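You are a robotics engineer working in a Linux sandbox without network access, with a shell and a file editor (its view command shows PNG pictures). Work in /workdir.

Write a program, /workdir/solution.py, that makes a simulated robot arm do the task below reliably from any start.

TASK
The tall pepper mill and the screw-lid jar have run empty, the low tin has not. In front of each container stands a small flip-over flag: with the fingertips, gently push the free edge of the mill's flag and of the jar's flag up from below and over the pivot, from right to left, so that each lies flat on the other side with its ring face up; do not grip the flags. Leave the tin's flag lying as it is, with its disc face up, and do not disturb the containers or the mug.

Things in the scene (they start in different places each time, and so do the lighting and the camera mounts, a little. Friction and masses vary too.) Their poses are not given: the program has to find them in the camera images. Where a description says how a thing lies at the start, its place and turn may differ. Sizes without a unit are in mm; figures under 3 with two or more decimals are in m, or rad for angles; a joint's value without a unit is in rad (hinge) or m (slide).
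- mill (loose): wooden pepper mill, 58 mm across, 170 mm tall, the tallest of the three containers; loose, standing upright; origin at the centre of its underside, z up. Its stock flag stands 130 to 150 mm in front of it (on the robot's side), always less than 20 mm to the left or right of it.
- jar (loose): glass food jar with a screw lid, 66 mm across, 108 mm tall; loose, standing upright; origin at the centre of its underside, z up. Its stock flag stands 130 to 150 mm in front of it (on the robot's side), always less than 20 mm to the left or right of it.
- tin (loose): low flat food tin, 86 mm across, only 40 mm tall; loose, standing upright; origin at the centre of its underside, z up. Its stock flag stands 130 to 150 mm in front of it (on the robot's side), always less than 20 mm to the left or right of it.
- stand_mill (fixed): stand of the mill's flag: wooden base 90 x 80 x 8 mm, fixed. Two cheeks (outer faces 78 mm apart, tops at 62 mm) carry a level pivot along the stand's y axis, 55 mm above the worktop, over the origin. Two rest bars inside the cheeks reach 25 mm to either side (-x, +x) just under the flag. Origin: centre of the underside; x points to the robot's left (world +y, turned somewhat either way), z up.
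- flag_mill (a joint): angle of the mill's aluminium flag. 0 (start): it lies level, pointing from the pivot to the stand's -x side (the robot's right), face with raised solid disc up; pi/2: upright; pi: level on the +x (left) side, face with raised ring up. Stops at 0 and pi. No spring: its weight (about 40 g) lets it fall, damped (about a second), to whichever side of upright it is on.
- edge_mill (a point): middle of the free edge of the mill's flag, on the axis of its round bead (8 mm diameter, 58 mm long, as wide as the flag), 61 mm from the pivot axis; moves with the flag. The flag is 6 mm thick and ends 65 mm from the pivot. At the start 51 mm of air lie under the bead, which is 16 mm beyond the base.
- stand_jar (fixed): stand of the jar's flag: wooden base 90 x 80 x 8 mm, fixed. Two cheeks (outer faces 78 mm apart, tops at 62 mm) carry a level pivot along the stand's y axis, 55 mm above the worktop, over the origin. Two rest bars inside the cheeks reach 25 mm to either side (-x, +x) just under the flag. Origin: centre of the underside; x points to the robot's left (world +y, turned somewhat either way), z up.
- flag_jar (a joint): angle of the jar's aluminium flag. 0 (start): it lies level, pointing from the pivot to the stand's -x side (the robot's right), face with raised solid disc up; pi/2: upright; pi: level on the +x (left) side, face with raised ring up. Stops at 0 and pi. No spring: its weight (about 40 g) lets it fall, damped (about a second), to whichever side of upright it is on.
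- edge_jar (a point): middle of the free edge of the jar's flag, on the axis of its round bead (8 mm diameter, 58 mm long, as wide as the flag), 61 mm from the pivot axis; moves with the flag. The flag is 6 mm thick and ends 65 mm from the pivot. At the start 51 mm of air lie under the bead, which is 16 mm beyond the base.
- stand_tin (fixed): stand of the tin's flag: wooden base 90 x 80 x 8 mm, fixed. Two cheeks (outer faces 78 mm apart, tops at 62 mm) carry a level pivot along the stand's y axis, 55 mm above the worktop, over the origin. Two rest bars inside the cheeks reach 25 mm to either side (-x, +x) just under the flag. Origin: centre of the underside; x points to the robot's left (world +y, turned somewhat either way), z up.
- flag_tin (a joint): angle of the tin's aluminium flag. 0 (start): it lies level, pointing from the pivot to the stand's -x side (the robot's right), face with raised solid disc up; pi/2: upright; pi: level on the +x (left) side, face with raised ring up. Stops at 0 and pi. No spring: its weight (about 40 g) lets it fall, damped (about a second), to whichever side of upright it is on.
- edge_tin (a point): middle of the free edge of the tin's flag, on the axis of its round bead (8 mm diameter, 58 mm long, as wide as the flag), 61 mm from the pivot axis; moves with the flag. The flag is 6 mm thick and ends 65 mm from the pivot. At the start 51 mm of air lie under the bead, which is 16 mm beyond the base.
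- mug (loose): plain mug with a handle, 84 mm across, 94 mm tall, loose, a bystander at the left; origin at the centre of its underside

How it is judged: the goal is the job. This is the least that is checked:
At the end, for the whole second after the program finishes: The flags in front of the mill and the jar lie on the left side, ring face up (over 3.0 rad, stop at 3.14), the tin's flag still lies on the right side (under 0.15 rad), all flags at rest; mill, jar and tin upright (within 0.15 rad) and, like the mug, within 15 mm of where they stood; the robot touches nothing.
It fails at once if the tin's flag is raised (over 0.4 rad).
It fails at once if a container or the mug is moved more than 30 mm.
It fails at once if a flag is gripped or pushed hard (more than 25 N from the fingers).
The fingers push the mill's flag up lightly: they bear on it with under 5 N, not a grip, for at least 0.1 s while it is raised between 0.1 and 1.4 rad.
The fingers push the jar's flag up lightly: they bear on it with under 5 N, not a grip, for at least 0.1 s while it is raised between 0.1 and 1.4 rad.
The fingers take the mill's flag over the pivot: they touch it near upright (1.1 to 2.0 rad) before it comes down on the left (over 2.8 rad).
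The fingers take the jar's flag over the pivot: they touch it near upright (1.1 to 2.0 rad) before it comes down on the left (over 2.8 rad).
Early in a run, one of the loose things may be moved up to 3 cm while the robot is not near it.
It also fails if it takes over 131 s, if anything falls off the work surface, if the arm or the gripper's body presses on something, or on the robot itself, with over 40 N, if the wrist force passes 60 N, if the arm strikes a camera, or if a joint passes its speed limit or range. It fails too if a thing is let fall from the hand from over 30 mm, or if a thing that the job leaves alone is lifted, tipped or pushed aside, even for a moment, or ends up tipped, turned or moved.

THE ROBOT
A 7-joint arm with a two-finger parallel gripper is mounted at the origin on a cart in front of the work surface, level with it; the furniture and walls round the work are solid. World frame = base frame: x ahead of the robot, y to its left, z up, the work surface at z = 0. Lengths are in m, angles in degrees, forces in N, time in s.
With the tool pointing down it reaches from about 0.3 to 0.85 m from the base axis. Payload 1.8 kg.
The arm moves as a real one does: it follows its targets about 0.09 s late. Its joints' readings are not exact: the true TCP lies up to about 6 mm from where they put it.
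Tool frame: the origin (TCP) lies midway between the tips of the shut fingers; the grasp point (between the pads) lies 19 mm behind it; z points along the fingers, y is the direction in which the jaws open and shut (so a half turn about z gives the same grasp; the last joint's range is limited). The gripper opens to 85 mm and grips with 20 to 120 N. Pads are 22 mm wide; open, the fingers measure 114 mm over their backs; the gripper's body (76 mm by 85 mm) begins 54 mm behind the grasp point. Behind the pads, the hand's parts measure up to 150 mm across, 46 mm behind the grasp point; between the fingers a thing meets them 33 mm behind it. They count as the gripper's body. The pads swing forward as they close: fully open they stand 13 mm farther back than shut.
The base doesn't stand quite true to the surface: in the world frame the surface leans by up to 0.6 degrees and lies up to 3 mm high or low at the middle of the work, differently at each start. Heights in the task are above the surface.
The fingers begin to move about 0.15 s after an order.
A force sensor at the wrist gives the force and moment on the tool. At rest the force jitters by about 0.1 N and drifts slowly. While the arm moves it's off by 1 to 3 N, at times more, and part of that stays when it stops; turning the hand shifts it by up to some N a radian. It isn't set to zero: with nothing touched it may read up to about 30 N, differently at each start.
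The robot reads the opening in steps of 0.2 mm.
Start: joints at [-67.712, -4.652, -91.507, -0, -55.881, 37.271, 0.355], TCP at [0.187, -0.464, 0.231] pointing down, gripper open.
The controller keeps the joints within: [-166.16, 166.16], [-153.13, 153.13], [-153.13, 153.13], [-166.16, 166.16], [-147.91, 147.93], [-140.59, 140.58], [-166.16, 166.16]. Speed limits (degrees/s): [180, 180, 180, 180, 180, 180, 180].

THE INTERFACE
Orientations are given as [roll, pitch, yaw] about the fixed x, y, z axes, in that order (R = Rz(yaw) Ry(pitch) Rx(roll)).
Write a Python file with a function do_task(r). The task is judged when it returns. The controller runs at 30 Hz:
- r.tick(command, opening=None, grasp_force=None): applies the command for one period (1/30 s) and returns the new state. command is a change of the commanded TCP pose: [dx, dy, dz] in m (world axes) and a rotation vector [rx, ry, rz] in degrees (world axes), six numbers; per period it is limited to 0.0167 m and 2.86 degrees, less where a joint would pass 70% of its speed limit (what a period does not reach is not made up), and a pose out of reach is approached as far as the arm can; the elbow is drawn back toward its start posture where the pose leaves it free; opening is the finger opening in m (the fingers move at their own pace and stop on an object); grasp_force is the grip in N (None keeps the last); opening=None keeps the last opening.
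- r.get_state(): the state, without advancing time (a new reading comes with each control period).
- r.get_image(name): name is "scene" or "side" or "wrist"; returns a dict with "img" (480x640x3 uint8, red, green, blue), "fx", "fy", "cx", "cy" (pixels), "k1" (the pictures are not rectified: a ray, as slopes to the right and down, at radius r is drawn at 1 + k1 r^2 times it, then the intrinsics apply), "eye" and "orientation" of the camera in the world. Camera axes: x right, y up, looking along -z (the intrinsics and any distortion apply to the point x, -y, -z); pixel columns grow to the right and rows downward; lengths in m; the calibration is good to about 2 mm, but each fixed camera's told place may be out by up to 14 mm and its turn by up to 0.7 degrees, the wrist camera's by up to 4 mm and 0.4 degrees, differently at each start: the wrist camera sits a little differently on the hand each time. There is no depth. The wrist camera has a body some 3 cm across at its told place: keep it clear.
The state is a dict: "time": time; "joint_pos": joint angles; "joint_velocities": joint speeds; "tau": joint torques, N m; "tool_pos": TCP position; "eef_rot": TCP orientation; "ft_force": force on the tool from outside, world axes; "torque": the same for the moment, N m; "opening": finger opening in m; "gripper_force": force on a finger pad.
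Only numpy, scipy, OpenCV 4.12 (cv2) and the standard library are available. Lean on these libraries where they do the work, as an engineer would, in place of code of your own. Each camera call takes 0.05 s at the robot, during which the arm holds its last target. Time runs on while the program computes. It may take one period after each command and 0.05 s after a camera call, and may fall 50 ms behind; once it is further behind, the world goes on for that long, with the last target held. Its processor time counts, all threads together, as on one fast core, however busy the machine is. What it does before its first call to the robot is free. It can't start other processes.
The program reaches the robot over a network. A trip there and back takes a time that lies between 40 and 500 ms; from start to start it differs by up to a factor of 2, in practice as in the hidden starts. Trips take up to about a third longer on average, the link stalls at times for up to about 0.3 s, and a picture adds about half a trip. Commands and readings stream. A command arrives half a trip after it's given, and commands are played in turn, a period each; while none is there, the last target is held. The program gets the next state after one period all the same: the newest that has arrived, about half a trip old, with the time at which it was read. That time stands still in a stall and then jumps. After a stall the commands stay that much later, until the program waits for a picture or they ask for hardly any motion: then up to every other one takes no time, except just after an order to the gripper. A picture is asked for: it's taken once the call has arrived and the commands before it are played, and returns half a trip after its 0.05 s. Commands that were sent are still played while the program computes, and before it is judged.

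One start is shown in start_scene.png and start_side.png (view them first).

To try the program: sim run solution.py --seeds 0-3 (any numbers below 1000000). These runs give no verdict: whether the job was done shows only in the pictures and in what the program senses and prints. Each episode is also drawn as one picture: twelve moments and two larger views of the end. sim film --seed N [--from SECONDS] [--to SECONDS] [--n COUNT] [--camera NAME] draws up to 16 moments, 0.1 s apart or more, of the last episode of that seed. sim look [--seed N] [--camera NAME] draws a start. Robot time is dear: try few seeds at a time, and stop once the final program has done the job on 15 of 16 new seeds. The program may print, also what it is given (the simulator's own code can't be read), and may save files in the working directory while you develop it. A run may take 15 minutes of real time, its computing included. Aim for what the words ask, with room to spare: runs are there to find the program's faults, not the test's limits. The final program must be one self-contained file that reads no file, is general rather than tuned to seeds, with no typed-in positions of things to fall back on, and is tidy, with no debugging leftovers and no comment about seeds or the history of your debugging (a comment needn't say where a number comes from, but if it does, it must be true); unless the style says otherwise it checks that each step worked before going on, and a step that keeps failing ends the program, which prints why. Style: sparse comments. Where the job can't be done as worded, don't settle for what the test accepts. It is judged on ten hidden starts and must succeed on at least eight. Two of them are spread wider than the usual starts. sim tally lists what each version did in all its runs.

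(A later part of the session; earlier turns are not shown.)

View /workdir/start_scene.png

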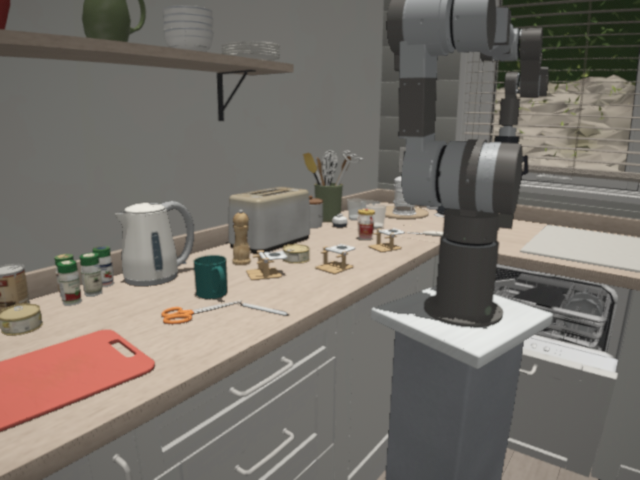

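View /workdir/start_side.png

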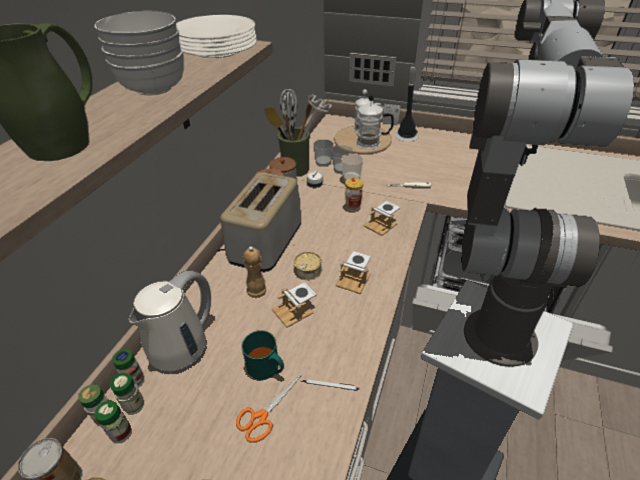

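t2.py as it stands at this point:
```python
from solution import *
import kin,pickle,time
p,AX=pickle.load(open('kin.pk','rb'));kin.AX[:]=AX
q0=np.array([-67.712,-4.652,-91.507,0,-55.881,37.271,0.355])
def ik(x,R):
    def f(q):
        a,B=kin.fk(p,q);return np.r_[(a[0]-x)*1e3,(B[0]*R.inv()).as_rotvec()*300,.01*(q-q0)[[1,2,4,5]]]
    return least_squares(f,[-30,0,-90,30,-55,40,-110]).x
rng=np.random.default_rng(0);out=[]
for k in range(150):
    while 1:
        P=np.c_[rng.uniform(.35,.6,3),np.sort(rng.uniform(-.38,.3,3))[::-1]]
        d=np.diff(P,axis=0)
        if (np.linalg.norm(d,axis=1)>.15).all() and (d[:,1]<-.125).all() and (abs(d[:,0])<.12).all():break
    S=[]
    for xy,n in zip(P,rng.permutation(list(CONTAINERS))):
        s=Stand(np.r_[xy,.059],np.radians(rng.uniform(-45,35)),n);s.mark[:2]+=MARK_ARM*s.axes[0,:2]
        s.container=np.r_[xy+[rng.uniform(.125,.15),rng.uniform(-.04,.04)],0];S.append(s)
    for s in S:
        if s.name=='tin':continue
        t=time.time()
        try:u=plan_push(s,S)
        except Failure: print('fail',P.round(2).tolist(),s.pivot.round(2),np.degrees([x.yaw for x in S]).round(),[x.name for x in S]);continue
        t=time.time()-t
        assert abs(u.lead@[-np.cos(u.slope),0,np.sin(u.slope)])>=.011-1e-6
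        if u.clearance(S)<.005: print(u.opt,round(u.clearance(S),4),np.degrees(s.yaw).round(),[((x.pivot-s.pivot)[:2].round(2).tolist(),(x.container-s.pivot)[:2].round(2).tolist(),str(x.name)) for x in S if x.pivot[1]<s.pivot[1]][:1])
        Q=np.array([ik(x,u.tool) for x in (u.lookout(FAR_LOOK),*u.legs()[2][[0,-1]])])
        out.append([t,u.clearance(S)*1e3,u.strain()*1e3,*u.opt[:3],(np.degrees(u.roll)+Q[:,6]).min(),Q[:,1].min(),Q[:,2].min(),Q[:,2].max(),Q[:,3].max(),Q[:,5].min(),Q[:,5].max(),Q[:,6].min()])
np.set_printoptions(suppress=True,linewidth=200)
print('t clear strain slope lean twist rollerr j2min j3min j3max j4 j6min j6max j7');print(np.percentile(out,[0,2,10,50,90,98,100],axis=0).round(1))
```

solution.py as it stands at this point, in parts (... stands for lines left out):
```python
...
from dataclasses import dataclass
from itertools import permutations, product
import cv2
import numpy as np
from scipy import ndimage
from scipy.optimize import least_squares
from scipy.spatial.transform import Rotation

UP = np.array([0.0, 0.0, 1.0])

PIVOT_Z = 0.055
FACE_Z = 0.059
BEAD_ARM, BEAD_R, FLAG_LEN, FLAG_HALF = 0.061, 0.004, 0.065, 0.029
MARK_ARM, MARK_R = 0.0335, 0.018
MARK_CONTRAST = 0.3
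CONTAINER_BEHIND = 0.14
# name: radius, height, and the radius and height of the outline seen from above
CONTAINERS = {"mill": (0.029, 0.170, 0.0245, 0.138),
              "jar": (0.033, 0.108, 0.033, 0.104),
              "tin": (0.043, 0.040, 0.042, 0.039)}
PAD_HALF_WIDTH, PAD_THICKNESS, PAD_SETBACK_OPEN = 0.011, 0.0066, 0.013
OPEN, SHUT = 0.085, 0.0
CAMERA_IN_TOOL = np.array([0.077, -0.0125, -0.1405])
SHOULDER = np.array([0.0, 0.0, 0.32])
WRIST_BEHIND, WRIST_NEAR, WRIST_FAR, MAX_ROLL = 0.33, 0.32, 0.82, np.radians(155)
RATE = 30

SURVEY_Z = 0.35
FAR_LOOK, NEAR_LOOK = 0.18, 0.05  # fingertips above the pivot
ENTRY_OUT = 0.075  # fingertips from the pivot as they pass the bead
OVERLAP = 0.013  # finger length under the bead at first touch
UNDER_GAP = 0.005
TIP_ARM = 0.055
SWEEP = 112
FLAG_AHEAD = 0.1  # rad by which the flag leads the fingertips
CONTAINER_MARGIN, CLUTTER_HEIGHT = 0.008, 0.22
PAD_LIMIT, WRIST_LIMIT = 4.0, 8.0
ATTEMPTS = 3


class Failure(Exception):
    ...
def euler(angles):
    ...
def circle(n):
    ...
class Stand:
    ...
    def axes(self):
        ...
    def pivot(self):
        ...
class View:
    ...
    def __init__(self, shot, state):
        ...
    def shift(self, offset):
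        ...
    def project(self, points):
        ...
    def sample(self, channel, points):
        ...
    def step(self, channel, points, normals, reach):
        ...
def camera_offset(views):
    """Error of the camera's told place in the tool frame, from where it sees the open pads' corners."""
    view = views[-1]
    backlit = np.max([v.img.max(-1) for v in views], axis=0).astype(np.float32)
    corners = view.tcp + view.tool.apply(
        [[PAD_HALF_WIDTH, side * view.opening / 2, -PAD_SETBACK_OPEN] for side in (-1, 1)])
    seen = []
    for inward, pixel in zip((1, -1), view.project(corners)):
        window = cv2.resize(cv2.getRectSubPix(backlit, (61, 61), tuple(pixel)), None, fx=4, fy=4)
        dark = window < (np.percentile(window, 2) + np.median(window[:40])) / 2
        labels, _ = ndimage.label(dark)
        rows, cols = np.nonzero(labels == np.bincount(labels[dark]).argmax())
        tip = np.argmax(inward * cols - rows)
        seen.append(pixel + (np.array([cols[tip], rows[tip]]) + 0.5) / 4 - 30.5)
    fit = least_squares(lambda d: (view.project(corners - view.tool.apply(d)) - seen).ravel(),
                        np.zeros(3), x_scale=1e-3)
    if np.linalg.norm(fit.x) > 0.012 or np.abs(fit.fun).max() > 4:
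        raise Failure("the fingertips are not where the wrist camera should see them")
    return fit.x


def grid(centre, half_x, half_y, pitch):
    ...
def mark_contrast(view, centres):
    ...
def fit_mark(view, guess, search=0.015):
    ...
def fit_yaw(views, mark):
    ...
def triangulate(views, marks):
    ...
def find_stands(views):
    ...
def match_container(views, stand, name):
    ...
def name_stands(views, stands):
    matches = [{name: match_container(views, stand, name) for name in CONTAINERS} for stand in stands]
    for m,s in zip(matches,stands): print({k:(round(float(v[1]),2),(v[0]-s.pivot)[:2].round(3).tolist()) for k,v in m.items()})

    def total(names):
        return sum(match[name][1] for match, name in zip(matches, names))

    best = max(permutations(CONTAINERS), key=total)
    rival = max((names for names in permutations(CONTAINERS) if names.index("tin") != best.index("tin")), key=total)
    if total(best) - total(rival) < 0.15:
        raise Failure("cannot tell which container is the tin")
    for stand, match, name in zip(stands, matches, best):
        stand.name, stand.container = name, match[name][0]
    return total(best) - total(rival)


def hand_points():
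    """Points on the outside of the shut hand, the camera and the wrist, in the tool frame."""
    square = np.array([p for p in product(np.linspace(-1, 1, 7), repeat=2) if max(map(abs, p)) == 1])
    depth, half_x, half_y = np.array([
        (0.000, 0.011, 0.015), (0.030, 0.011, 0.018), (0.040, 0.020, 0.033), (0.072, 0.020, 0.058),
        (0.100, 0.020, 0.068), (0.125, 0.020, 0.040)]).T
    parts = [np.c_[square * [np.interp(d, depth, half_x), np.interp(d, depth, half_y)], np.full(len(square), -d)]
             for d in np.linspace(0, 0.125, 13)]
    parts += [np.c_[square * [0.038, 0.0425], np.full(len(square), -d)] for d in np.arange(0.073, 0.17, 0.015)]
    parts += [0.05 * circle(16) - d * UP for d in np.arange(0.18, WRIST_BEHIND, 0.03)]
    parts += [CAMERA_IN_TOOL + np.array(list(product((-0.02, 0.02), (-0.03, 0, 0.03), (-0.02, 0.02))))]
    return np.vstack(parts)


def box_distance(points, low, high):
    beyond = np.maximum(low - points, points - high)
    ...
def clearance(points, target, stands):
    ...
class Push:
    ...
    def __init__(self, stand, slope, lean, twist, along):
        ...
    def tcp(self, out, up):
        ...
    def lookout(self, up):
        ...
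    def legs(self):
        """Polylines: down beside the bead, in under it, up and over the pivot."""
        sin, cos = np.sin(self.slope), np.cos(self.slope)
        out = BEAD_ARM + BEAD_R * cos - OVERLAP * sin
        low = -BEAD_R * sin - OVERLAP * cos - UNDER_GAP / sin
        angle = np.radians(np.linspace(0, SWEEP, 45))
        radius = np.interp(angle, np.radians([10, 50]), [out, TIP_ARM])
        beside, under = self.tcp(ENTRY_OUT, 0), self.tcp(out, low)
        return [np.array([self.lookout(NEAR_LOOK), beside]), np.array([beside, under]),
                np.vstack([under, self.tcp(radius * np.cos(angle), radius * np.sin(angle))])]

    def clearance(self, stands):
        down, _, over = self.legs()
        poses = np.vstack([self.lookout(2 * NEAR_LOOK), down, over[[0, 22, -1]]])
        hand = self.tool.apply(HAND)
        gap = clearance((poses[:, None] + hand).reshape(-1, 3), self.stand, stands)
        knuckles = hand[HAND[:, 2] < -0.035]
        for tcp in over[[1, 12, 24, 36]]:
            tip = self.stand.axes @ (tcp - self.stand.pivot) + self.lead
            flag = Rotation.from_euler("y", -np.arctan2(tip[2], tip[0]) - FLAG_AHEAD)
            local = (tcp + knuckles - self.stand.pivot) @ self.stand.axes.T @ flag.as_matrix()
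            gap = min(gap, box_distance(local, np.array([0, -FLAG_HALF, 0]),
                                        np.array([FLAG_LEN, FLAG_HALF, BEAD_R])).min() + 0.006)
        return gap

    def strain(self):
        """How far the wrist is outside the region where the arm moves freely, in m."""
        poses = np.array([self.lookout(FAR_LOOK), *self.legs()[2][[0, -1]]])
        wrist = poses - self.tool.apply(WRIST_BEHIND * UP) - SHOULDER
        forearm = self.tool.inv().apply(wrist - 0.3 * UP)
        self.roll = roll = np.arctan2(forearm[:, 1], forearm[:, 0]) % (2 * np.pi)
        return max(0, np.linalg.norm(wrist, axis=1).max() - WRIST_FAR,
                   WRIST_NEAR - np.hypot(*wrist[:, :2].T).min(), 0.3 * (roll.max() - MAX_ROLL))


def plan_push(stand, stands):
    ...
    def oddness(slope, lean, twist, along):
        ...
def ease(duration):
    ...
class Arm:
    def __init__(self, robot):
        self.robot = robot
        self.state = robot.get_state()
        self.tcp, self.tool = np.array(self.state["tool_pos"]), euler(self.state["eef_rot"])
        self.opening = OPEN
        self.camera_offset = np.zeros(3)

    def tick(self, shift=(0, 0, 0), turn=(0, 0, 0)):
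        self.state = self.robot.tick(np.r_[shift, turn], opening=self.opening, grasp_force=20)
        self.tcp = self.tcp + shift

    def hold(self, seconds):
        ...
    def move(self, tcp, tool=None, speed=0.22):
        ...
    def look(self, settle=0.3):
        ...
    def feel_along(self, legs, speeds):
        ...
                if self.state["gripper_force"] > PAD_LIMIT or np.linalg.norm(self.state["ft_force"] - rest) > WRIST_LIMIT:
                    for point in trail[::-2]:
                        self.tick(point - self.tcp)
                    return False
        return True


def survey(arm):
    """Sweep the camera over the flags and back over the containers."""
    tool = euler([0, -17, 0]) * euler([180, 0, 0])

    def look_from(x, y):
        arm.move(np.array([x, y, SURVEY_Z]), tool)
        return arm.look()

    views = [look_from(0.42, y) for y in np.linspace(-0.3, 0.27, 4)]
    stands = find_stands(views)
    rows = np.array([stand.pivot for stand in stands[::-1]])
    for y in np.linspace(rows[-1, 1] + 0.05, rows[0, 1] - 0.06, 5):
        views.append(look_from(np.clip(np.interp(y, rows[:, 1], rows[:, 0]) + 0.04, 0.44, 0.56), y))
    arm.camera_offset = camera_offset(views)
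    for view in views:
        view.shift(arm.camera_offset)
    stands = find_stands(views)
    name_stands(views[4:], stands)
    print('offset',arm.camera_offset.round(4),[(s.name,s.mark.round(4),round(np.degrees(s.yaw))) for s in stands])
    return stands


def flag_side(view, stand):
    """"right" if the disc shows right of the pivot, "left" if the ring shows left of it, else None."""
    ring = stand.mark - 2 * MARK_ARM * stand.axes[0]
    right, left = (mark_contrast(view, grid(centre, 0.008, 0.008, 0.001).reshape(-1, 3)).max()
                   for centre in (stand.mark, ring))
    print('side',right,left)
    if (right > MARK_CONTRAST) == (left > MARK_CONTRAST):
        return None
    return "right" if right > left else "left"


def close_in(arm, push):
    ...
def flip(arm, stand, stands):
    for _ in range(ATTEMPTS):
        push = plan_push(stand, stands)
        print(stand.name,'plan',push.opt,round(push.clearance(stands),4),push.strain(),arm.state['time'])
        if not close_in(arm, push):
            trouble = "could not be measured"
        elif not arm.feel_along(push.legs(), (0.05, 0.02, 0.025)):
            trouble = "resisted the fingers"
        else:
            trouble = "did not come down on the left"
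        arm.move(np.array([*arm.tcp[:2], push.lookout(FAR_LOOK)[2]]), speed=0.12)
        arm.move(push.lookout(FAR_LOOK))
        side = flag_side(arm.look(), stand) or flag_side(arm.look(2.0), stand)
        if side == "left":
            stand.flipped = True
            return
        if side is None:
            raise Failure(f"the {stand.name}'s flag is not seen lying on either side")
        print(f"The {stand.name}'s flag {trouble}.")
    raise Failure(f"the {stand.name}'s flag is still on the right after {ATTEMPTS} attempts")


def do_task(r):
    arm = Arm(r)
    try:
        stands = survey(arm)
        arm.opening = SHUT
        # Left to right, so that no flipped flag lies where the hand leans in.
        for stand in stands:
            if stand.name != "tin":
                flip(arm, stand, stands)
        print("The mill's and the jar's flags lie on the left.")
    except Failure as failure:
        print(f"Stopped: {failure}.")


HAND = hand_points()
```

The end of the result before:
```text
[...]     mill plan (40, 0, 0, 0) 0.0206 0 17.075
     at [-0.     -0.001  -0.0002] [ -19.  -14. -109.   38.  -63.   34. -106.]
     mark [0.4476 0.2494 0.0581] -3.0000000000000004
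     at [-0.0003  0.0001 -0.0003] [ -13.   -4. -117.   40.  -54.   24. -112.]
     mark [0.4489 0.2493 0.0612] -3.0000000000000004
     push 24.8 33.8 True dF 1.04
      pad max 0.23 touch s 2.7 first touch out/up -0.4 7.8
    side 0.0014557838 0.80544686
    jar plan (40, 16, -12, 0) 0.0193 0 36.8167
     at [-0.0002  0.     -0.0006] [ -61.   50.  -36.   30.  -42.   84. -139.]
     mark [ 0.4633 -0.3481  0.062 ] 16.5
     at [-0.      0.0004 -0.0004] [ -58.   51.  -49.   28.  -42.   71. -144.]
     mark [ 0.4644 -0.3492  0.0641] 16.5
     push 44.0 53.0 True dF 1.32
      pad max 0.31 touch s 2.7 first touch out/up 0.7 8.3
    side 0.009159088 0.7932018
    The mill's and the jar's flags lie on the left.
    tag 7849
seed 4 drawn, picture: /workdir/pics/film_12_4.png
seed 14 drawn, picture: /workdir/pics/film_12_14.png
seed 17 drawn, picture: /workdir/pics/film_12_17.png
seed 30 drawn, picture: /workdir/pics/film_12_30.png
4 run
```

```bash
cd /workdir; sim film --seed 14 --from 28 --to 38 --n 6 --camera side; python3 - <<'E'
import pickle,numpy as np
from solution import *
np.set_printoptions(suppress=True,linewidth=200)
shots,log,spans=pickle.load(open('d/c4329.pk','rb'))
i,j,legs=spans[1];F0=log[i+20][1]['ft_force']
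for k in range(i,j):
    s=log[k][1]
    if s['gripper_force']>.3 or np.linalg.norm(s['ft_force']-F0)>1.5:print(round(s['time'],2),((s['tool_pos']-legs[1][1])*1e3).round(1),(s['ft_force']-F0).round(2),round(s['gripper_force'],2))
E
for s in 3 4 14 17 30; do sim film --seed $s --from 0 --to 30 --n 16 --camera side; done; ls -t pics | head -8
```

```text
picture: /workdir/pics/part_1_14.png
51.8 [0.4 0.1 6.5] [-0.   -0.98 -0.3 ] 0.4
51.83 [0.4 0.2 7.1] [ 0.03 -1.43 -0.19] 0.56
51.87 [0.4 0.2 7.9] [-0.02 -1.49  0.08] 0.66
51.91 [0.3 0.2 8.7] [-0.12 -2.01 -0.4 ] 0.8
51.94 [0.3 0.2 9.5] [-0.23 -2.36 -0.55] 0.93
51.98 [ 0.3  0.3 10.2] [-0.07 -2.61 -0.39] 1.02
52.01 [ 0.3  0.3 11. ] [-0.06 -2.98 -0.45] 1.05
52.04 [ 0.3  0.4 12. ] [ 0.02 -2.81 -0.32] 1.07
52.08 [ 0.3  0.5 13.4] [-0.56 -3.12 -0.13] 1.04
52.12 [ 0.4  0.6 14.5] [-0.77 -2.46  0.24] 0.97
52.15 [ 0.4  0.7 15.4] [-0.7  -2.21  0.29] 0.87
52.18 [ 0.3  0.8 16.1] [-0.18 -1.54 -0.17] 0.6
52.22 [ 0.3  0.9 16.9] [ 0.26 -1.26 -0.37] 0.43
picture: /workdir/pics/part_2_3.png
picture: /workdir/pics/part_3_4.png
picture: /workdir/pics/part_4_14.png
picture: /workdir/pics/part_5_17.png
picture: /workdir/pics/part_6_30.png
part_6_30.png
part_5_17.png
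part_4_14.png
part_3_4.png
part_2_3.png
part_1_14.png
film_12_30.png
film_12_17.png
```

View /workdir/pics/part_1_14.png

```bash
cd /workdir; python3 - <<'E'
import cv2,numpy as np
rows=[]
for f in ['part_2_3','part_3_4','part_4_14','part_5_17','part_6_30']:
    I=cv2.imread(f'pics/{f}.png');h,w=I.shape[0]//4,I.shape[1]//4
    T=[I[r*h:(r+1)*h,c*w:(c+1)*w][65:190,90:200].astype(int) for r in range(4) for c in range(4)]
    rows.append(np.hstack([T[0]]+[np.clip(abs(t-T[0])*3,0,255) for t in T[1:]]))
cv2.imwrite('m.png',np.vstack(rows).astype('u1'))
E
```

View /workdir/m.png

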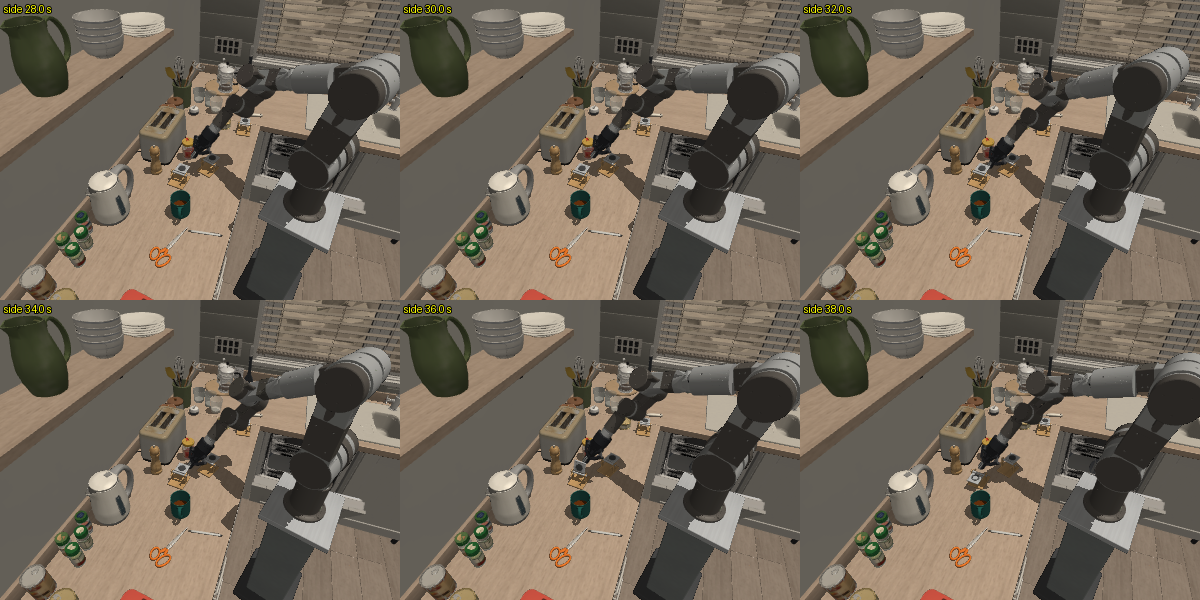

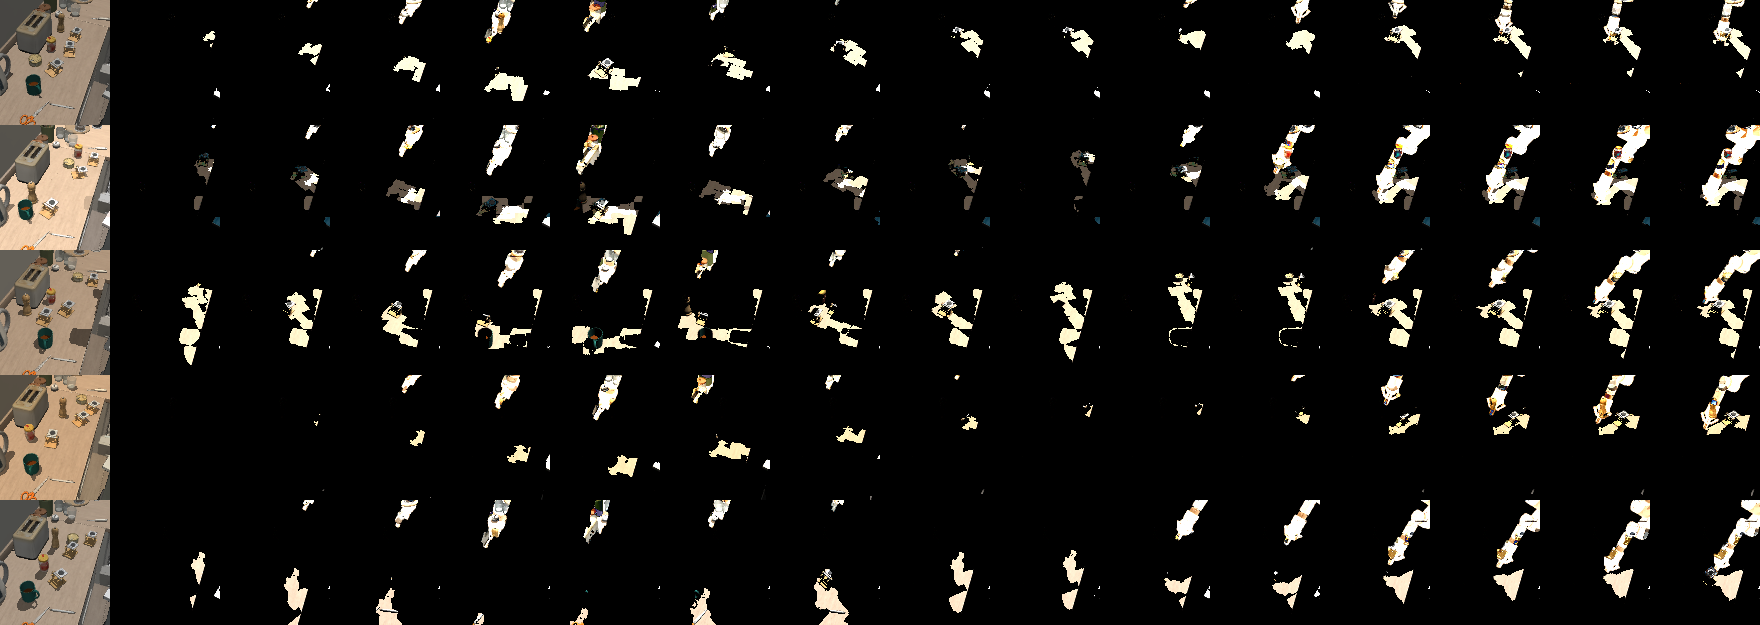

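```bash
cd /workdir; python3 - <<'E'
import re
s=open('solution.py').read()
def rep(a,b):
    global s
    assert s.count(a)==1,a
    s=s.replace(a,b)
s=''.join(l for l in s.splitlines(True) if not re.match(r"\s*(print\((\[|'|stand\.name)|for m,s in zip|best\.opt)",l))
rep("self.roll = roll =","roll =")
rep("    return total(best) - total(rival)\n","")
rep("0.0335, 0.018","0.033, 0.018")
rep("OVERLAP = 0.013","OVERLAP = 0.014")
rep("UNDER_GAP = 0.005\nTIP_ARM = 0.055\nSWEEP = 112\n","""UNDER_GAP = 0.0055  # between pads and bead before the lift
EASE_OUT = 0.1  # outward drift per rise at first touch, or friction would wedge the bead
TIP_ARM, SWEEP = 0.055, 112  # the fingertips' arc about the pivot, m and degrees
""")
a=s.index("        sin, cos = np.sin(self.slope)");b=s.index("    def clearance(self")
s=s[:a]+'''        sin, cos = np.sin(self.slope), np.cos(self.slope)
        out = BEAD_ARM + BEAD_R * cos - OVERLAP * sin
        touch = -BEAD_R * sin - OVERLAP * cos
        drop = UNDER_GAP / sin
        angle = np.radians(np.linspace(0, SWEEP, 45))
        radius = np.interp(angle, np.radians([15, 55]), [out - EASE_OUT * touch, TIP_ARM])
        beside, under = self.tcp(ENTRY_OUT, 0), self.tcp(out - EASE_OUT * drop / 2, touch - drop)
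        return [np.array([self.lookout(NEAR_LOOK), beside]), np.array([beside, under]),
                np.vstack([under, self.tcp(radius * np.cos(angle), radius * np.sin(angle))])]

'''+s[b:]
a=s.index("    view = views[-1]\n");b=s.index("    if np.linalg.norm(fit.x) > 0.012")
s=s[:a]+'''    corners = np.array([[PAD_HALF_WIDTH, side * views[-1].opening / 2, -PAD_SETBACK_OPEN] for side in (-1, 1)])

    def predicted(offset):
        return np.mean([v.project(v.tcp + v.tool.apply(corners - offset)) for v in views], axis=0)

    # The brightest of all pictures leaves only the fingers dark.
    backlit = np.max([v.img.max(-1) for v in views], axis=0).astype(np.float32)
    seen = []
    for inward, pixel in zip((1, -1), predicted(0)):
        window = cv2.resize(cv2.getRectSubPix(backlit, (61, 61), tuple(pixel)), None, fx=4, fy=4)
        dark = window < 0.65 * np.percentile(window, 2) + 0.35 * np.median(window[:40])
        labels, _ = ndimage.label(dark)
        rows, cols = np.nonzero(labels == np.bincount(labels[dark]).argmax())
        tip = np.argmax(inward * cols - rows)
        seen.append(pixel + (np.array([cols[tip], rows[tip]]) + 0.5) / 4 - 30.5)
    fit = least_squares(lambda offset: (predicted(offset) - seen).ravel(), np.zeros(3), x_scale=1e-3)
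'''+s[b:]
rep("    parts += [0.05 * circle(16) - d * UP for d in np.arange(0.18, WRIST_BEHIND, 0.03)]\n",
    "    parts += [(0.05 if d < 0.26 else 0.065) * circle(16) - d * UP for d in np.arange(0.18, 0.4, 0.03)]\n")
rep("\n\nHAND = hand_points()\n","")
rep("    return np.vstack(parts)\n","    return np.vstack(parts)\n\n\nHAND = hand_points()\n")
a=s.index("def survey(");b=s.index("def flag_side")
s=s[:a]+'''def sweep(arm, nudge):
    """Pictures from over the flags, right to left, and from over the containers on the way back."""
    tool = euler([0, -17, 0]) * euler([180, 0, 0])

    def look_from(x, y):
        arm.move(np.array([x, y + nudge, SURVEY_Z]), tool)
        return arm.look()

    outward = [look_from(0.42, y) for y in np.linspace(-0.3, 0.27, 4)]
    x, y, _ = np.array([stand.pivot for stand in find_stands(outward)[::-1]]).T
    back = [look_from(np.clip(np.interp(at, y, x) + 0.04, 0.44, 0.56), at)
            for at in np.linspace(y[-1] + 0.05, y[0] - 0.06, 5)]
    return outward, back


def survey(arm):
    for nudge in (0, -0.04):
        try:
            outward, back = sweep(arm, nudge)
            offset = camera_offset(outward + back)
            for view in outward + back:
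                view.shift(offset)
            stands = find_stands(outward + back)
            name_stands(back, stands)
        except Failure as failure:
            print(f"Survey: {failure}.")
            continue
        arm.camera_offset = offset
        return stands
    raise Failure("the flags and containers could not be made out")


'''+s[b:]
rep('''    """"right" if the disc shows right of the pivot, "left" if the ring shows left of it, else None."""''','''    """The side of the pivot on which the flag's round mark shows, or None."""''')
rep("        self.camera_offset = np.zeros(3)\n","        self.camera_offset = np.zeros(3)\n        self.peak_pad_force = 0.0\n")
rep("        self.tcp = self.tcp + shift\n","        self.tcp = self.tcp + shift\n        self.peak_pad_force = max(self.peak_pad_force, self.state[\"gripper_force\"])\n")
rep('''        print("The mill's and the jar's flags lie on the left.")''','''        print(f"The mill's and the jar's flags lie on the left; most force on a pad: {arm.peak_pad_force:.1f} N.")''')
rep("        arm.opening = SHUT\n","        print(\"From left to right:\", \", \".join(stand.name for stand in stands))\n        arm.opening = SHUT\n")
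rep('''        push = plan_push(stand, stands)
''','''        push = plan_push(stand, stands)
''')
open('solution.py','w').write(s.rstrip()+'\n')
E
cat > t5.py <<'E'
from solution import *
import pickle,glob
np.set_printoptions(suppress=True,linewidth=200)
for f in sorted(glob.glob('d/[bc]*.pk')):
    D=pickle.load(open(f,'rb'))
    V=[View(d,d['s'] if 's' in d else D[1][d['i']][1]) for d in D[0]]
    o=camera_offset(V[:9])
    for v in V:v.shift(o)
    p=np.mean([v.project(v.tcp+v.tool.apply([.011,0,0])) for v in V[10:]],0)
    M=np.max([v.img.max(-1) for v in V[9:]],0).astype('f4');w=cv2.getRectSubPix(M,(21,21),tuple(p))
    col=w[14:16].mean(0);c=np.average(np.arange(21),weights=np.maximum((col.min()+np.sort(col)[12])/2-col,0))
    r=np.argmin(np.diff(w[:,int(round(c-.6))]))+.5
    S=find_stands(V[:9]);name_stands(V[4:9],S)
    print(f,o.round(4),'shut tip error px',round(c-10.7,1),r-10,[s.name for s in S])
E
python3 t5.py; sed -i 's/\*u.opt\[:3\],(np.degrees(u.roll)+Q\[:,6\]).min()/np.degrees(u.slope),0,0,0/; s/print(u.opt,/print(/' t2.py; python3 t2.py; cat solution.py
```

```text
d/b3828.pk [ 0.0038 -0.0002  0.0025] shut tip error px 3.5 -1.5 ['mill', 'tin', 'jar']
d/b516.pk [0.0036 0.0016 0.0008] shut tip error px 2.8 -2.5 ['mill', 'tin', 'jar']
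d/b7474.pk [ 0.0016 -0.0009  0.0019] shut tip error px 2.8 -1.5 ['jar', 'mill', 'tin']
d/b9142.pk [ 0.0028 -0.0014  0.0036] shut tip error px 2.5 -1.5 ['mill', 'jar', 'tin']
d/c1516.pk [ 0.004  -0.0011 -0.001 ] shut tip error px 2.3 -0.5 ['jar', 'mill', 'tin']
d/c3163.pk [ 0.0012 -0.001   0.0024] shut tip error px 0.8 -0.5 ['tin', 'jar', 'mill']
d/c4329.pk [ 0.0037 -0.0018  0.001 ] shut tip error px 1.9 -1.5 ['mill', 'jar', 'tin']
d/c7849.pk [ 0.0011 -0.0009 -0.0027] shut tip error px 1.2 -0.5 ['mill', 'tin', 'jar']
d/c8813.pk [-0.0009 -0.0004  0.0032] shut tip error px 0.9 -0.5 ['jar', 'mill', 'tin']
0.003 9.0 [([-0.07, -0.14], [0.06, -0.14], 'tin')]
-0.0041 6.0 [([-0.08, -0.15], [0.07, -0.14], 'mill')]
0.0034 -13.0 [([-0.11, -0.15], [0.03, -0.16], 'jar')]
0.0041 21.0 [([-0.11, -0.14], [0.02, -0.14], 'tin')]
-0.0013 3.0 [([-0.07, -0.15], [0.06, -0.13], 'jar')]
-0.004 12.0 [([-0.08, -0.16], [0.06, -0.15], 'mill')]
fail [[0.51, 0.09], [0.58, -0.12], [0.5, -0.26]] [ 0.58 -0.12  0.06] [-34.  29. -17.] [np.str_('tin'), np.str_('mill'), np.str_('jar')]
-0.0037 18.0 [([-0.1, -0.16], [0.03, -0.13], 'tin')]
fail [[0.43, 0.22], [0.55, 0.05], [0.44, -0.15]] [0.55 0.05 0.06] [ 16.  22. -19.] [np.str_('tin'), np.str_('mill'), np.str_('jar')]
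t clear strain slope lean twist rollerr j2min j3min j3max j4 j6min j6max j7
[[   0.    -4.1    0.    28.     0.     0.     0.   -38.2 -138.1 -130.1   13.6   -0.     9.  -157.1]
 [   0.     4.     0.    28.     0.     0.     0.   -34.5 -135.3 -123.5   19.1    5.8   16.7 -155.3]
 [   0.    12.     0.    28.     0.     0.     0.   -27.4 -129.4 -118.    25.9   14.9   27.6 -151.4]
 [   0.    17.4    0.    40.     0.     0.     0.     9.1 -100.7  -84.9   34.9   34.6   49.3 -132.9]
 [   0.4   19.     0.    40.     0.     0.     0.    35.4  -68.7  -42.5   45.8   53.8   77.9 -102.9]
 [   1.1   19.     0.    40.     0.     0.     0.    40.2  -62.5  -36.2   50.7   57.4   86.1  -85.3]
 [   1.3   19.     8.9   40.     0.     0.     0.    43.7  -60.3  -35.    60.    58.8   89.1  -66.3]]
"""Flip the stock flags of the pepper mill and the jar with the shut fingertips."""
from dataclasses import dataclass
from itertools import permutations, product

import cv2
import numpy as np
from scipy import ndimage
from scipy.optimize import least_squares
from scipy.spatial.transform import Rotation

UP = np.array([0.0, 0.0, 1.0])

PIVOT_Z = 0.055
FACE_Z = 0.059
BEAD_ARM, BEAD_R, FLAG_LEN, FLAG_HALF = 0.061, 0.004, 0.065, 0.029
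MARK_ARM, MARK_R = 0.033, 0.018
MARK_CONTRAST = 0.3
CONTAINER_BEHIND = 0.14
# name: radius, height, and the radius and height of the outline seen from above
CONTAINERS = {"mill": (0.029, 0.170, 0.0245, 0.138),
              "jar": (0.033, 0.108, 0.033, 0.104),
              "tin": (0.043, 0.040, 0.042, 0.039)}

PAD_HALF_WIDTH, PAD_THICKNESS, PAD_SETBACK_OPEN = 0.011, 0.0066, 0.013
OPEN, SHUT = 0.085, 0.0
CAMERA_IN_TOOL = np.array([0.077, -0.0125, -0.1405])
SHOULDER = np.array([0.0, 0.0, 0.32])
WRIST_BEHIND, WRIST_NEAR, WRIST_FAR, MAX_ROLL = 0.33, 0.32, 0.82, np.radians(155)
RATE = 30

SURVEY_Z = 0.35
FAR_LOOK, NEAR_LOOK = 0.18, 0.05  # fingertips above the pivot
ENTRY_OUT = 0.075  # fingertips from the pivot as they pass the bead
OVERLAP = 0.014  # finger length under the bead at first touch
UNDER_GAP = 0.0055  # between pads and bead before the lift
EASE_OUT = 0.1  # outward drift per rise at first touch, or friction would wedge the bead
TIP_ARM, SWEEP = 0.055, 112  # the fingertips' arc about the pivot, m and degrees
FLAG_AHEAD = 0.1  # rad by which the flag leads the fingertips
CONTAINER_MARGIN, CLUTTER_HEIGHT = 0.008, 0.22
PAD_LIMIT, WRIST_LIMIT = 4.0, 8.0
ATTEMPTS = 3


class Failure(Exception):
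    pass


def euler(angles):
    return Rotation.from_euler("xyz", angles, degrees=True)


def circle(n):
    a = np.linspace(0, 2 * np.pi, n, endpoint=False)
    return np.c_[np.cos(a), np.sin(a), np.zeros(n)]


@dataclass
class Stand:
    mark: np.ndarray  # centre of the disc while the flag lies on the right
    yaw: float  # 0 when the flag points along world -y
    name: str = ""
    container: np.ndarray = None
    flipped: bool = False

    @property
    def axes(self):
        """Rows: toward the free edge at the start, along the pivot away from the robot, up."""
        c, s = np.cos(self.yaw), np.sin(self.yaw)
        return np.array([[s, -c, 0], [c, s, 0], UP])

    @property
    def pivot(self):
        return self.mark - np.array([MARK_ARM, 0, FACE_Z - PIVOT_Z]) @ self.axes


class View:
    """A wrist picture, as logarithms so that shadows change little, and the state it was taken in."""

    def __init__(self, shot, state):
        self.img = shot["img"]
        self.focal = np.array([shot["fx"], shot["fy"]])
        self.centre = np.array([shot["cx"], shot["cy"]])
        self.k1 = shot["k1"]
        self.eye = np.array(shot["eye"], float)
        self.rot = euler(shot["orientation"])
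        self.tcp, self.tool = np.array(state["tool_pos"]), euler(state["eef_rot"])
        self.opening = state["opening"]
        red, green, blue = cv2.split(np.log(self.img.astype(np.float32) + 6))
        self.light, self.warmth, self.yellow = green, red - blue, green - blue

    def shift(self, offset):
        self.eye = self.eye + self.tool.apply(offset)

    def project(self, points):
        q = (points - self.eye) @ self.rot.as_matrix()
        ray = q[..., :2] * [1, -1] / -q[..., 2:]
        return ray * (1 + self.k1 * (ray ** 2).sum(-1, keepdims=True)) * self.focal + self.centre

    def sample(self, channel, points):
        """Values of a channel at a 2-D array of world points; NaN outside the picture."""
        return cv2.remap(channel, self.project(points).astype(np.float32), None,
                         cv2.INTER_LINEAR, borderValue=np.nan)

    def step(self, channel, points, normals, reach):
        """Rise of a channel across outlines, along their normals."""
        return (self.sample(channel, points + reach * normals)
                - self.sample(channel, points - reach * normals))


def camera_offset(views):
    """Error of the camera's told place in the tool frame, from where it sees the open pads' corners."""
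    corners = np.array([[PAD_HALF_WIDTH, side * views[-1].opening / 2, -PAD_SETBACK_OPEN] for side in (-1, 1)])

    def predicted(offset):
        return np.mean([v.project(v.tcp + v.tool.apply(corners - offset)) for v in views], axis=0)

    # The brightest of all pictures leaves only the fingers dark.
    backlit = np.max([v.img.max(-1) for v in views], axis=0).astype(np.float32)
    seen = []
    for inward, pixel in zip((1, -1), predicted(0)):
        window = cv2.resize(cv2.getRectSubPix(backlit, (61, 61), tuple(pixel)), None, fx=4, fy=4)
        dark = window < 0.65 * np.percentile(window, 2) + 0.35 * np.median(window[:40])
        labels, _ = ndimage.label(dark)
        rows, cols = np.nonzero(labels == np.bincount(labels[dark]).argmax())
        tip = np.argmax(inward * cols - rows)
        seen.append(pixel + (np.array([cols[tip], rows[tip]]) + 0.5) / 4 - 30.5)
    fit = least_squares(lambda offset: (predicted(offset) - seen).ravel(), np.zeros(3), x_scale=1e-3)
    if np.linalg.norm(fit.x) > 0.012 or np.abs(fit.fun).max() > 4:
        raise Failure("the fingertips are not where the wrist camera should see them")
    return fit.x


def grid(centre, half_x, half_y, pitch):
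    x, y = np.meshgrid(np.arange(-half_x, half_x, pitch), np.arange(-half_y, half_y, pitch), indexing="ij")
    return centre + np.dstack([x, y, np.zeros_like(x)])


def mark_contrast(view, centres):
    """How much darker than the plate a round mark is, along at least three quarters of its rim."""
    rim = circle(24)
    rise = view.step(view.light, centres[:, None] + MARK_R * rim, rim, 0.003)
    return np.percentile(np.nan_to_num(rise), 25, axis=1)


def fit_mark(view, guess, search=0.015):
    """Centre and radius of the disc in the level plane through the guess, or None."""
    centres = grid(guess, search, search, 0.001).reshape(-1, 3)
    contrast = mark_contrast(view, centres)
    if contrast.max() < MARK_CONTRAST:
        return None
    centre, radius = centres[contrast > 0.8 * contrast.max()].mean(0), MARK_R
    rim, brightness = circle(120), np.exp(view.light)
    for _ in range(2):
        radii = radius + np.linspace(-0.0025, 0.0025, 41)
        rise = np.nan_to_num(view.step(brightness, centre + radii[:, None, None] * rim, rim, 0.0004))
        weight = np.maximum(rise - rise.max(0) / 2, 1e-6)
        edge = radii @ weight / weight.sum(0)
        fit = least_squares(lambda p: rim[:, :2] @ p[:2] + p[2] - edge, [0, 0, np.median(edge)],
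                            loss="cauchy", f_scale=2e-4, x_scale=1e-3)
        centre, radius = centre + [*fit.x[:2], 0], fit.x[2]
    return centre, radius


def fit_yaw(views, mark):
    """Turn of the grey plate about its mark, and how well its outline stands out from the wood."""
    along = np.linspace(0.012, FLAG_LEN - 0.003, 20) - MARK_ARM
    across = np.linspace(-FLAG_HALF + 0.003, FLAG_HALF - 0.003, 20)
    outline = np.array([[u, side * FLAG_HALF, 0] for side in (-1, 1) for u in along]
                       + [[FLAG_LEN - MARK_ARM, v, -0.003] for v in across]
                       + [[-MARK_ARM - 0.005, v, -0.003] for v in across])
    normals = np.repeat([[0, -1, 0], [0, 1, 0], [1, 0, 0], [-1, 0, 0]], 20, axis=0)
    yaws = np.radians(np.arange(-70, 70.1, 0.5))
    axes = np.array([Stand(mark, yaw).axes for yaw in yaws])
    rises = [view.step(view.warmth, mark + outline @ axes, normals @ axes, reach)
             for view in views for reach in (0.001, 0.002, 0.003)]
    score = ndimage.gaussian_filter1d(np.clip(np.nan_to_num(rises), -0.25, 0.25).mean((0, 2)), 3)
    return yaws[score.argmax()], score.max()


def triangulate(views, marks):
    rays = np.array([mark - view.eye for view, mark in zip(views, marks)])
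    rays /= np.linalg.norm(rays, axis=1, keepdims=True)
    across = np.eye(3) - rays[:, :, None] * rays[:, None, :]
    return np.linalg.solve(across.sum(0), sum(a @ view.eye for a, view in zip(across, views)))


def find_stands(views):
    """The three stands, from left to right."""
    pitch = 0.002
    kernel_r = np.hypot(*np.mgrid[-12:13, -12:13]) * pitch
    inner, outer = kernel_r < MARK_R - pitch, (kernel_r > MARK_R + pitch) & (kernel_r < MARK_R + 0.007)
    kernel = outer / outer.sum() - inner / inner.sum()
    found = []
    for view in views:
        plane = grid(np.array([*view.eye[:2], FACE_Z]), 0.24, 0.32, pitch)
        response = cv2.filter2D(np.nan_to_num(view.sample(view.light, plane)), -1, kernel)
        peaks = plane[(response == ndimage.maximum_filter(response, 15)) & (response > 0.3)]
        for peak in peaks[mark_contrast(view, peaks) > 0.25] if len(peaks) else []:
            disc = fit_mark(view, peak, 0.004)
            if disc and (score := fit_yaw([view], disc[0])[1]) > 0.06:
                found.append((score, view, disc[0]))
    groups = []
    for sighting in sorted(found, key=lambda f: -f[0]):
        group = next((g for g in groups if np.linalg.norm(g[0][2] - sighting[2]) < 0.03), None)
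        if group is None:
            groups.append([sighting])
        else:
            group.append(sighting)
    if len(groups) < 3:
        raise Failure(f"found {len(groups)} flags instead of three")
    stands = []
    for group in sorted(groups, key=lambda g: -sum(f[0] for f in g))[:3]:
        _, seen_in, marks = zip(*group)
        mark = triangulate(seen_in, marks) if len(group) > 1 else marks[0]
        stands.append(Stand(mark, fit_yaw(seen_in, mark)[0]))
    return sorted(stands, key=lambda s: -s.mark[1])


def match_container(views, stand, name):
    """Best place for this container behind the stand, and the share of its top's outline seen there."""
    radius, height = CONTAINERS[name][2:]
    expected = stand.pivot + [CONTAINER_BEHIND, CONTAINER_BEHIND * np.sin(stand.yaw / 2), height - PIVOT_Z]
    centres = grid(expected, 0.05, 0.074, 0.002).reshape(-1, 3)
    rim = circle(32)
    shares = []
    for view in sorted(views, key=lambda v: np.linalg.norm(v.eye - expected))[:3]:
        rise = view.step(view.yellow, centres[:, None] + radius * rim, rim, 0.003)
        shares.append(np.clip(-np.nan_to_num(rise) / 0.15, -1, 1).mean(1))
    share = np.sort(shares, axis=0)[1:].mean(0)
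    return centres[share.argmax()] - height * UP, share.max()


def name_stands(views, stands):
    matches = [{name: match_container(views, stand, name) for name in CONTAINERS} for stand in stands]

    def total(names):
        return sum(match[name][1] for match, name in zip(matches, names))

    best = max(permutations(CONTAINERS), key=total)
    rival = max((names for names in permutations(CONTAINERS) if names.index("tin") != best.index("tin")), key=total)
    if total(best) - total(rival) < 0.15:
        raise Failure("cannot tell which container is the tin")
    for stand, match, name in zip(stands, matches, best):
        stand.name, stand.container = name, match[name][0]


def hand_points():
    """Points on the outside of the shut hand, the camera and the wrist, in the tool frame."""
    square = np.array([p for p in product(np.linspace(-1, 1, 7), repeat=2) if max(map(abs, p)) == 1])
    depth, half_x, half_y = np.array([
        (0.000, 0.011, 0.015), (0.030, 0.011, 0.018), (0.040, 0.020, 0.033), (0.072, 0.020, 0.058),
        (0.100, 0.020, 0.068), (0.125, 0.020, 0.040)]).T
    parts = [np.c_[square * [np.interp(d, depth, half_x), np.interp(d, depth, half_y)], np.full(len(square), -d)]
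             for d in np.linspace(0, 0.125, 13)]
    parts += [np.c_[square * [0.038, 0.0425], np.full(len(square), -d)] for d in np.arange(0.073, 0.17, 0.015)]
    parts += [(0.05 if d < 0.26 else 0.065) * circle(16) - d * UP for d in np.arange(0.18, 0.4, 0.03)]
    parts += [CAMERA_IN_TOOL + np.array(list(product((-0.02, 0.02), (-0.03, 0, 0.03), (-0.02, 0.02))))]
    return np.vstack(parts)


HAND = hand_points()


def box_distance(points, low, high):
    beyond = np.maximum(low - points, points - high)
    return np.linalg.norm(np.maximum(beyond, 0), axis=-1) + np.minimum(beyond.max(-1), 0)


def clearance(points, target, stands):
    """Least distance from world points to the worktop, the stands, the containers and the clutter behind them."""
    height = points[:, 2] - (target.pivot[2] - PIVOT_Z)
    gaps = [height, np.maximum(target.pivot[0] + CONTAINER_BEHIND - points[:, 0], height - CLUTTER_HEIGHT)]
    for stand in stands:
        local = (points - stand.pivot) @ stand.axes.T
        local[:, 2] = height
        gaps.append(box_distance(local, np.array([-0.045, -0.04, -1]), np.array([0.045, 0.04, 0.008])))
        gaps.append(box_distance(local, np.array([-0.008, -0.043, -1]), np.array([0.008, 0.043, 0.062])))
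        if stand is not target:
            left = FLAG_LEN if stand.flipped else 0.025
            gaps.append(box_distance(local, np.array([-left, -0.033, -1]), np.array([FLAG_LEN, 0.033, 0.058])))
        radius, top = CONTAINERS[stand.name][:2]
        aside = np.linalg.norm(points[:, :2] - stand.container[:2], axis=1) - radius
        gaps.append(np.maximum(aside, height - top) - CONTAINER_MARGIN)
    return np.min(gaps)


class Push:
    """The shut fingers slant in from the right, so that the pads' upper side lifts the bead like a ramp.

    slope: the ramp's angle from the vertical; lean: of the hand within the ramp, toward the robot;
    twist: about the fingers (all in degrees); along: where they meet the bead.
    The hand keeps its orientation throughout.
    """

    def __init__(self, stand, slope, lean, twist, along):
        self.stand, self.slope, self.along = stand, np.radians(slope), along
        self.tool = (Rotation.from_euler("z", stand.yaw) * Rotation.from_euler("zyx", [twist, -lean, slope], degrees=True)
                     * euler([180, 0, 90]))
        self.lead = stand.axes @ self.tool.apply([PAD_HALF_WIDTH, np.sign(twist) * PAD_THICKNESS, 0])

    def tcp(self, out, up):
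        """TCP positions that put the leading corner of the fingertips there, measured from the pivot."""
        corner = np.stack(np.broadcast_arrays(out, self.along, up), axis=-1)
        return self.stand.pivot + (corner - self.lead) @ self.stand.axes

    def lookout(self, up):
        """TCP position from which the camera sees the whole flag past the fingertips."""
        sight = self.tool.apply(CAMERA_IN_TOOL - [PAD_HALF_WIDTH, 0, 0])
        return self.tcp(ENTRY_OUT, 0) + sight * up / sight[2]

    def legs(self):
        """Polylines: down beside the bead, in under it, up and over the pivot."""
        sin, cos = np.sin(self.slope), np.cos(self.slope)
        out = BEAD_ARM + BEAD_R * cos - OVERLAP * sin
        touch = -BEAD_R * sin - OVERLAP * cos
        drop = UNDER_GAP / sin
        angle = np.radians(np.linspace(0, SWEEP, 45))
        radius = np.interp(angle, np.radians([15, 55]), [out - EASE_OUT * touch, TIP_ARM])
        beside, under = self.tcp(ENTRY_OUT, 0), self.tcp(out - EASE_OUT * drop / 2, touch - drop)
        return [np.array([self.lookout(NEAR_LOOK), beside]), np.array([beside, under]),
                np.vstack([under, self.tcp(radius * np.cos(angle), radius * np.sin(angle))])]

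    def clearance(self, stands):
        down, _, over = self.legs()
        poses = np.vstack([self.lookout(2 * NEAR_LOOK), down, over[[0, 22, -1]]])
        hand = self.tool.apply(HAND)
        gap = clearance((poses[:, None] + hand).reshape(-1, 3), self.stand, stands)
        knuckles = hand[HAND[:, 2] < -0.035]
        for tcp in over[[1, 12, 24, 36]]:
            tip = self.stand.axes @ (tcp - self.stand.pivot) + self.lead
            flag = Rotation.from_euler("y", -np.arctan2(tip[2], tip[0]) - FLAG_AHEAD)
            local = (tcp + knuckles - self.stand.pivot) @ self.stand.axes.T @ flag.as_matrix()
            gap = min(gap, box_distance(local, np.array([0, -FLAG_HALF, 0]),
                                        np.array([FLAG_LEN, FLAG_HALF, BEAD_R])).min() + 0.006)
        return gap

    def strain(self):
        """How far the wrist is outside the region where the arm moves freely, in m."""
        poses = np.array([self.lookout(FAR_LOOK), *self.legs()[2][[0, -1]]])
        wrist = poses - self.tool.apply(WRIST_BEHIND * UP) - SHOULDER
        forearm = self.tool.inv().apply(wrist - 0.3 * UP)
        roll = np.arctan2(forearm[:, 1], forearm[:, 0]) % (2 * np.pi)
        return max(0, np.linalg.norm(wrist, axis=1).max() - WRIST_FAR,
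                   WRIST_NEAR - np.hypot(*wrist[:, :2].T).min(), 0.3 * (roll.max() - MAX_ROLL))


def plan_push(stand, stands):
    """The push that keeps clear of everything and is otherwise closest to a square-on 40 degree ramp."""
    def oddness(slope, lean, twist, along):
        return 4e-4 * abs(slope - 40) + 6e-6 * lean ** 2 + 4e-6 * twist ** 2 + 0.1 * abs(along)

    options = product((28, 31, 35, 40), range(-16, 41, 8), (-24, -12, 0, 12, 24), (-0.015, 0, 0.012))
    best, least = None, np.inf
    for option in sorted(options, key=lambda o: oddness(*o)):
        if oddness(*option) >= least:
            break
        push = Push(stand, *option)
        cost = oddness(*option) + push.strain()
        if cost < least:
            cost += 2 * max(0, 0.012 - push.clearance(stands))
        if cost < least:
            best, least = push, cost
    if best.clearance(stands) < -0.005:
        raise Failure(f"no room for the hand beside the {stand.name}'s flag")
    return best


def ease(duration):
    u = np.linspace(0, 1, int(np.ceil(duration * RATE)) + 1)
    return u ** 3 * (10 - 15 * u + 6 * u ** 2)


class Arm:
    def __init__(self, robot):
        self.robot = robot
        self.state = robot.get_state()
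        self.tcp, self.tool = np.array(self.state["tool_pos"]), euler(self.state["eef_rot"])
        self.opening = OPEN
        self.camera_offset = np.zeros(3)
        self.peak_pad_force = 0.0

    def tick(self, shift=(0, 0, 0), turn=(0, 0, 0)):
        self.state = self.robot.tick(np.r_[shift, turn], opening=self.opening, grasp_force=20)
        self.tcp = self.tcp + shift
        self.peak_pad_force = max(self.peak_pad_force, self.state["gripper_force"])

    def hold(self, seconds):
        for _ in range(round(seconds * RATE)):
            self.tick()

    def move(self, tcp, tool=None, speed=0.22):
        tool = self.tool if tool is None else tool
        shift, turn = tcp - self.tcp, (tool * self.tool.inv()).as_rotvec(degrees=True)
        for part in np.diff(ease(max(0.8, np.linalg.norm(shift) / speed, np.linalg.norm(turn) / 35))):
            self.tick(part * shift, part * turn)
        self.tool = tool

    def look(self, settle=0.3):
        """Take a wrist picture at rest; further moves start from the pose read there."""
        self.hold(settle)
        shot = self.robot.get_image("wrist")
        self.tick()
        view = View(shot, self.state)
        view.shift(self.camera_offset)
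        self.tcp, self.tool = view.tcp, view.tool
        return view

    def feel_along(self, legs, speeds):
        """Follow polylines; on meeting resistance go back the same way and return False."""
        self.move(legs[0][0])
        rest = np.array(self.state["ft_force"])
        trail = [self.tcp]
        for leg, speed in zip(legs, speeds):
            run = np.r_[0, np.cumsum(np.linalg.norm(np.diff(leg, axis=0), axis=1))]
            for distance in run[-1] * np.r_[ease(run[-1] / speed), np.ones(6)]:
                self.tick(np.array([np.interp(distance, run, axis) for axis in leg.T]) - self.tcp)
                trail.append(self.tcp)
                if self.state["gripper_force"] > PAD_LIMIT or np.linalg.norm(self.state["ft_force"] - rest) > WRIST_LIMIT:
                    for point in trail[::-2]:
                        self.tick(point - self.tcp)
                    return False
        return True


def sweep(arm, nudge):
    """Pictures from over the flags, right to left, and from over the containers on the way back."""
    tool = euler([0, -17, 0]) * euler([180, 0, 0])

    def look_from(x, y):
        arm.move(np.array([x, y + nudge, SURVEY_Z]), tool)
        return arm.look()

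    outward = [look_from(0.42, y) for y in np.linspace(-0.3, 0.27, 4)]
    x, y, _ = np.array([stand.pivot for stand in find_stands(outward)[::-1]]).T
    back = [look_from(np.clip(np.interp(at, y, x) + 0.04, 0.44, 0.56), at)
            for at in np.linspace(y[-1] + 0.05, y[0] - 0.06, 5)]
    return outward, back


def survey(arm):
    for nudge in (0, -0.04):
        try:
            outward, back = sweep(arm, nudge)
            offset = camera_offset(outward + back)
            for view in outward + back:
                view.shift(offset)
            stands = find_stands(outward + back)
            name_stands(back, stands)
        except Failure as failure:
            print(f"Survey: {failure}.")
            continue
        arm.camera_offset = offset
        return stands
    raise Failure("the flags and containers could not be made out")


def flag_side(view, stand):
    """The side of the pivot on which the flag's round mark shows, or None."""
    ring = stand.mark - 2 * MARK_ARM * stand.axes[0]
    right, left = (mark_contrast(view, grid(centre, 0.008, 0.008, 0.001).reshape(-1, 3)).max()
                   for centre in (stand.mark, ring))
    if (right > MARK_CONTRAST) == (left > MARK_CONTRAST):
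        return None
    return "right" if right > left else "left"


def close_in(arm, push):
    """Come down beside the flag, measuring it with the hand turned as it will be for the push."""
    stand = push.stand
    for up in (FAR_LOOK, NEAR_LOOK):
        goal = push.lookout(up)
        arm.move(goal, push.tool, speed=0.22 if up == FAR_LOOK else 0.1)
        view = arm.look(0.7)
        if np.linalg.norm(arm.tcp - goal) > 0.015 or (arm.tool * push.tool.inv()).magnitude() > np.radians(3):
            raise Failure(f"the arm cannot reach the {stand.name}'s flag")
        disc = fit_mark(view, stand.mark)
        if not disc:
            return False
        # The disc's apparent size gives its distance.
        mark = view.eye + (disc[0] - view.eye) * MARK_R / disc[1]
        if np.linalg.norm(mark - stand.mark) > 0.022:
            return False
        stand.mark = mark
    stand.yaw = fit_yaw([view], mark)[0]
    return True


def flip(arm, stand, stands):
    for _ in range(ATTEMPTS):
        push = plan_push(stand, stands)
        if not close_in(arm, push):
            trouble = "could not be measured"
        elif not arm.feel_along(push.legs(), (0.05, 0.02, 0.025)):
            trouble = "resisted the fingers"
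        else:
            trouble = "did not come down on the left"
        arm.move(np.array([*arm.tcp[:2], push.lookout(FAR_LOOK)[2]]), speed=0.12)
        arm.move(push.lookout(FAR_LOOK))
        side = flag_side(arm.look(), stand) or flag_side(arm.look(2.0), stand)
        if side == "left":
            stand.flipped = True
            return
        if side is None:
            raise Failure(f"the {stand.name}'s flag is not seen lying on either side")
        print(f"The {stand.name}'s flag {trouble}.")
    raise Failure(f"the {stand.name}'s flag is still on the right after {ATTEMPTS} attempts")


def do_task(r):
    arm = Arm(r)
    try:
        stands = survey(arm)
        print("From left to right:", ", ".join(stand.name for stand in stands))
        arm.opening = SHUT
        # Left to right, so that no flipped flag lies where the hand leans in.
        for stand in stands:
            if stand.name != "tin":
                flip(arm, stand, stands)
        print(f"The mill's and the jar's flags lie on the left; most force on a pad: {arm.peak_pad_force:.1f} N.")
    except Failure as failure:
        print(f"Stopped: {failure}.")
```

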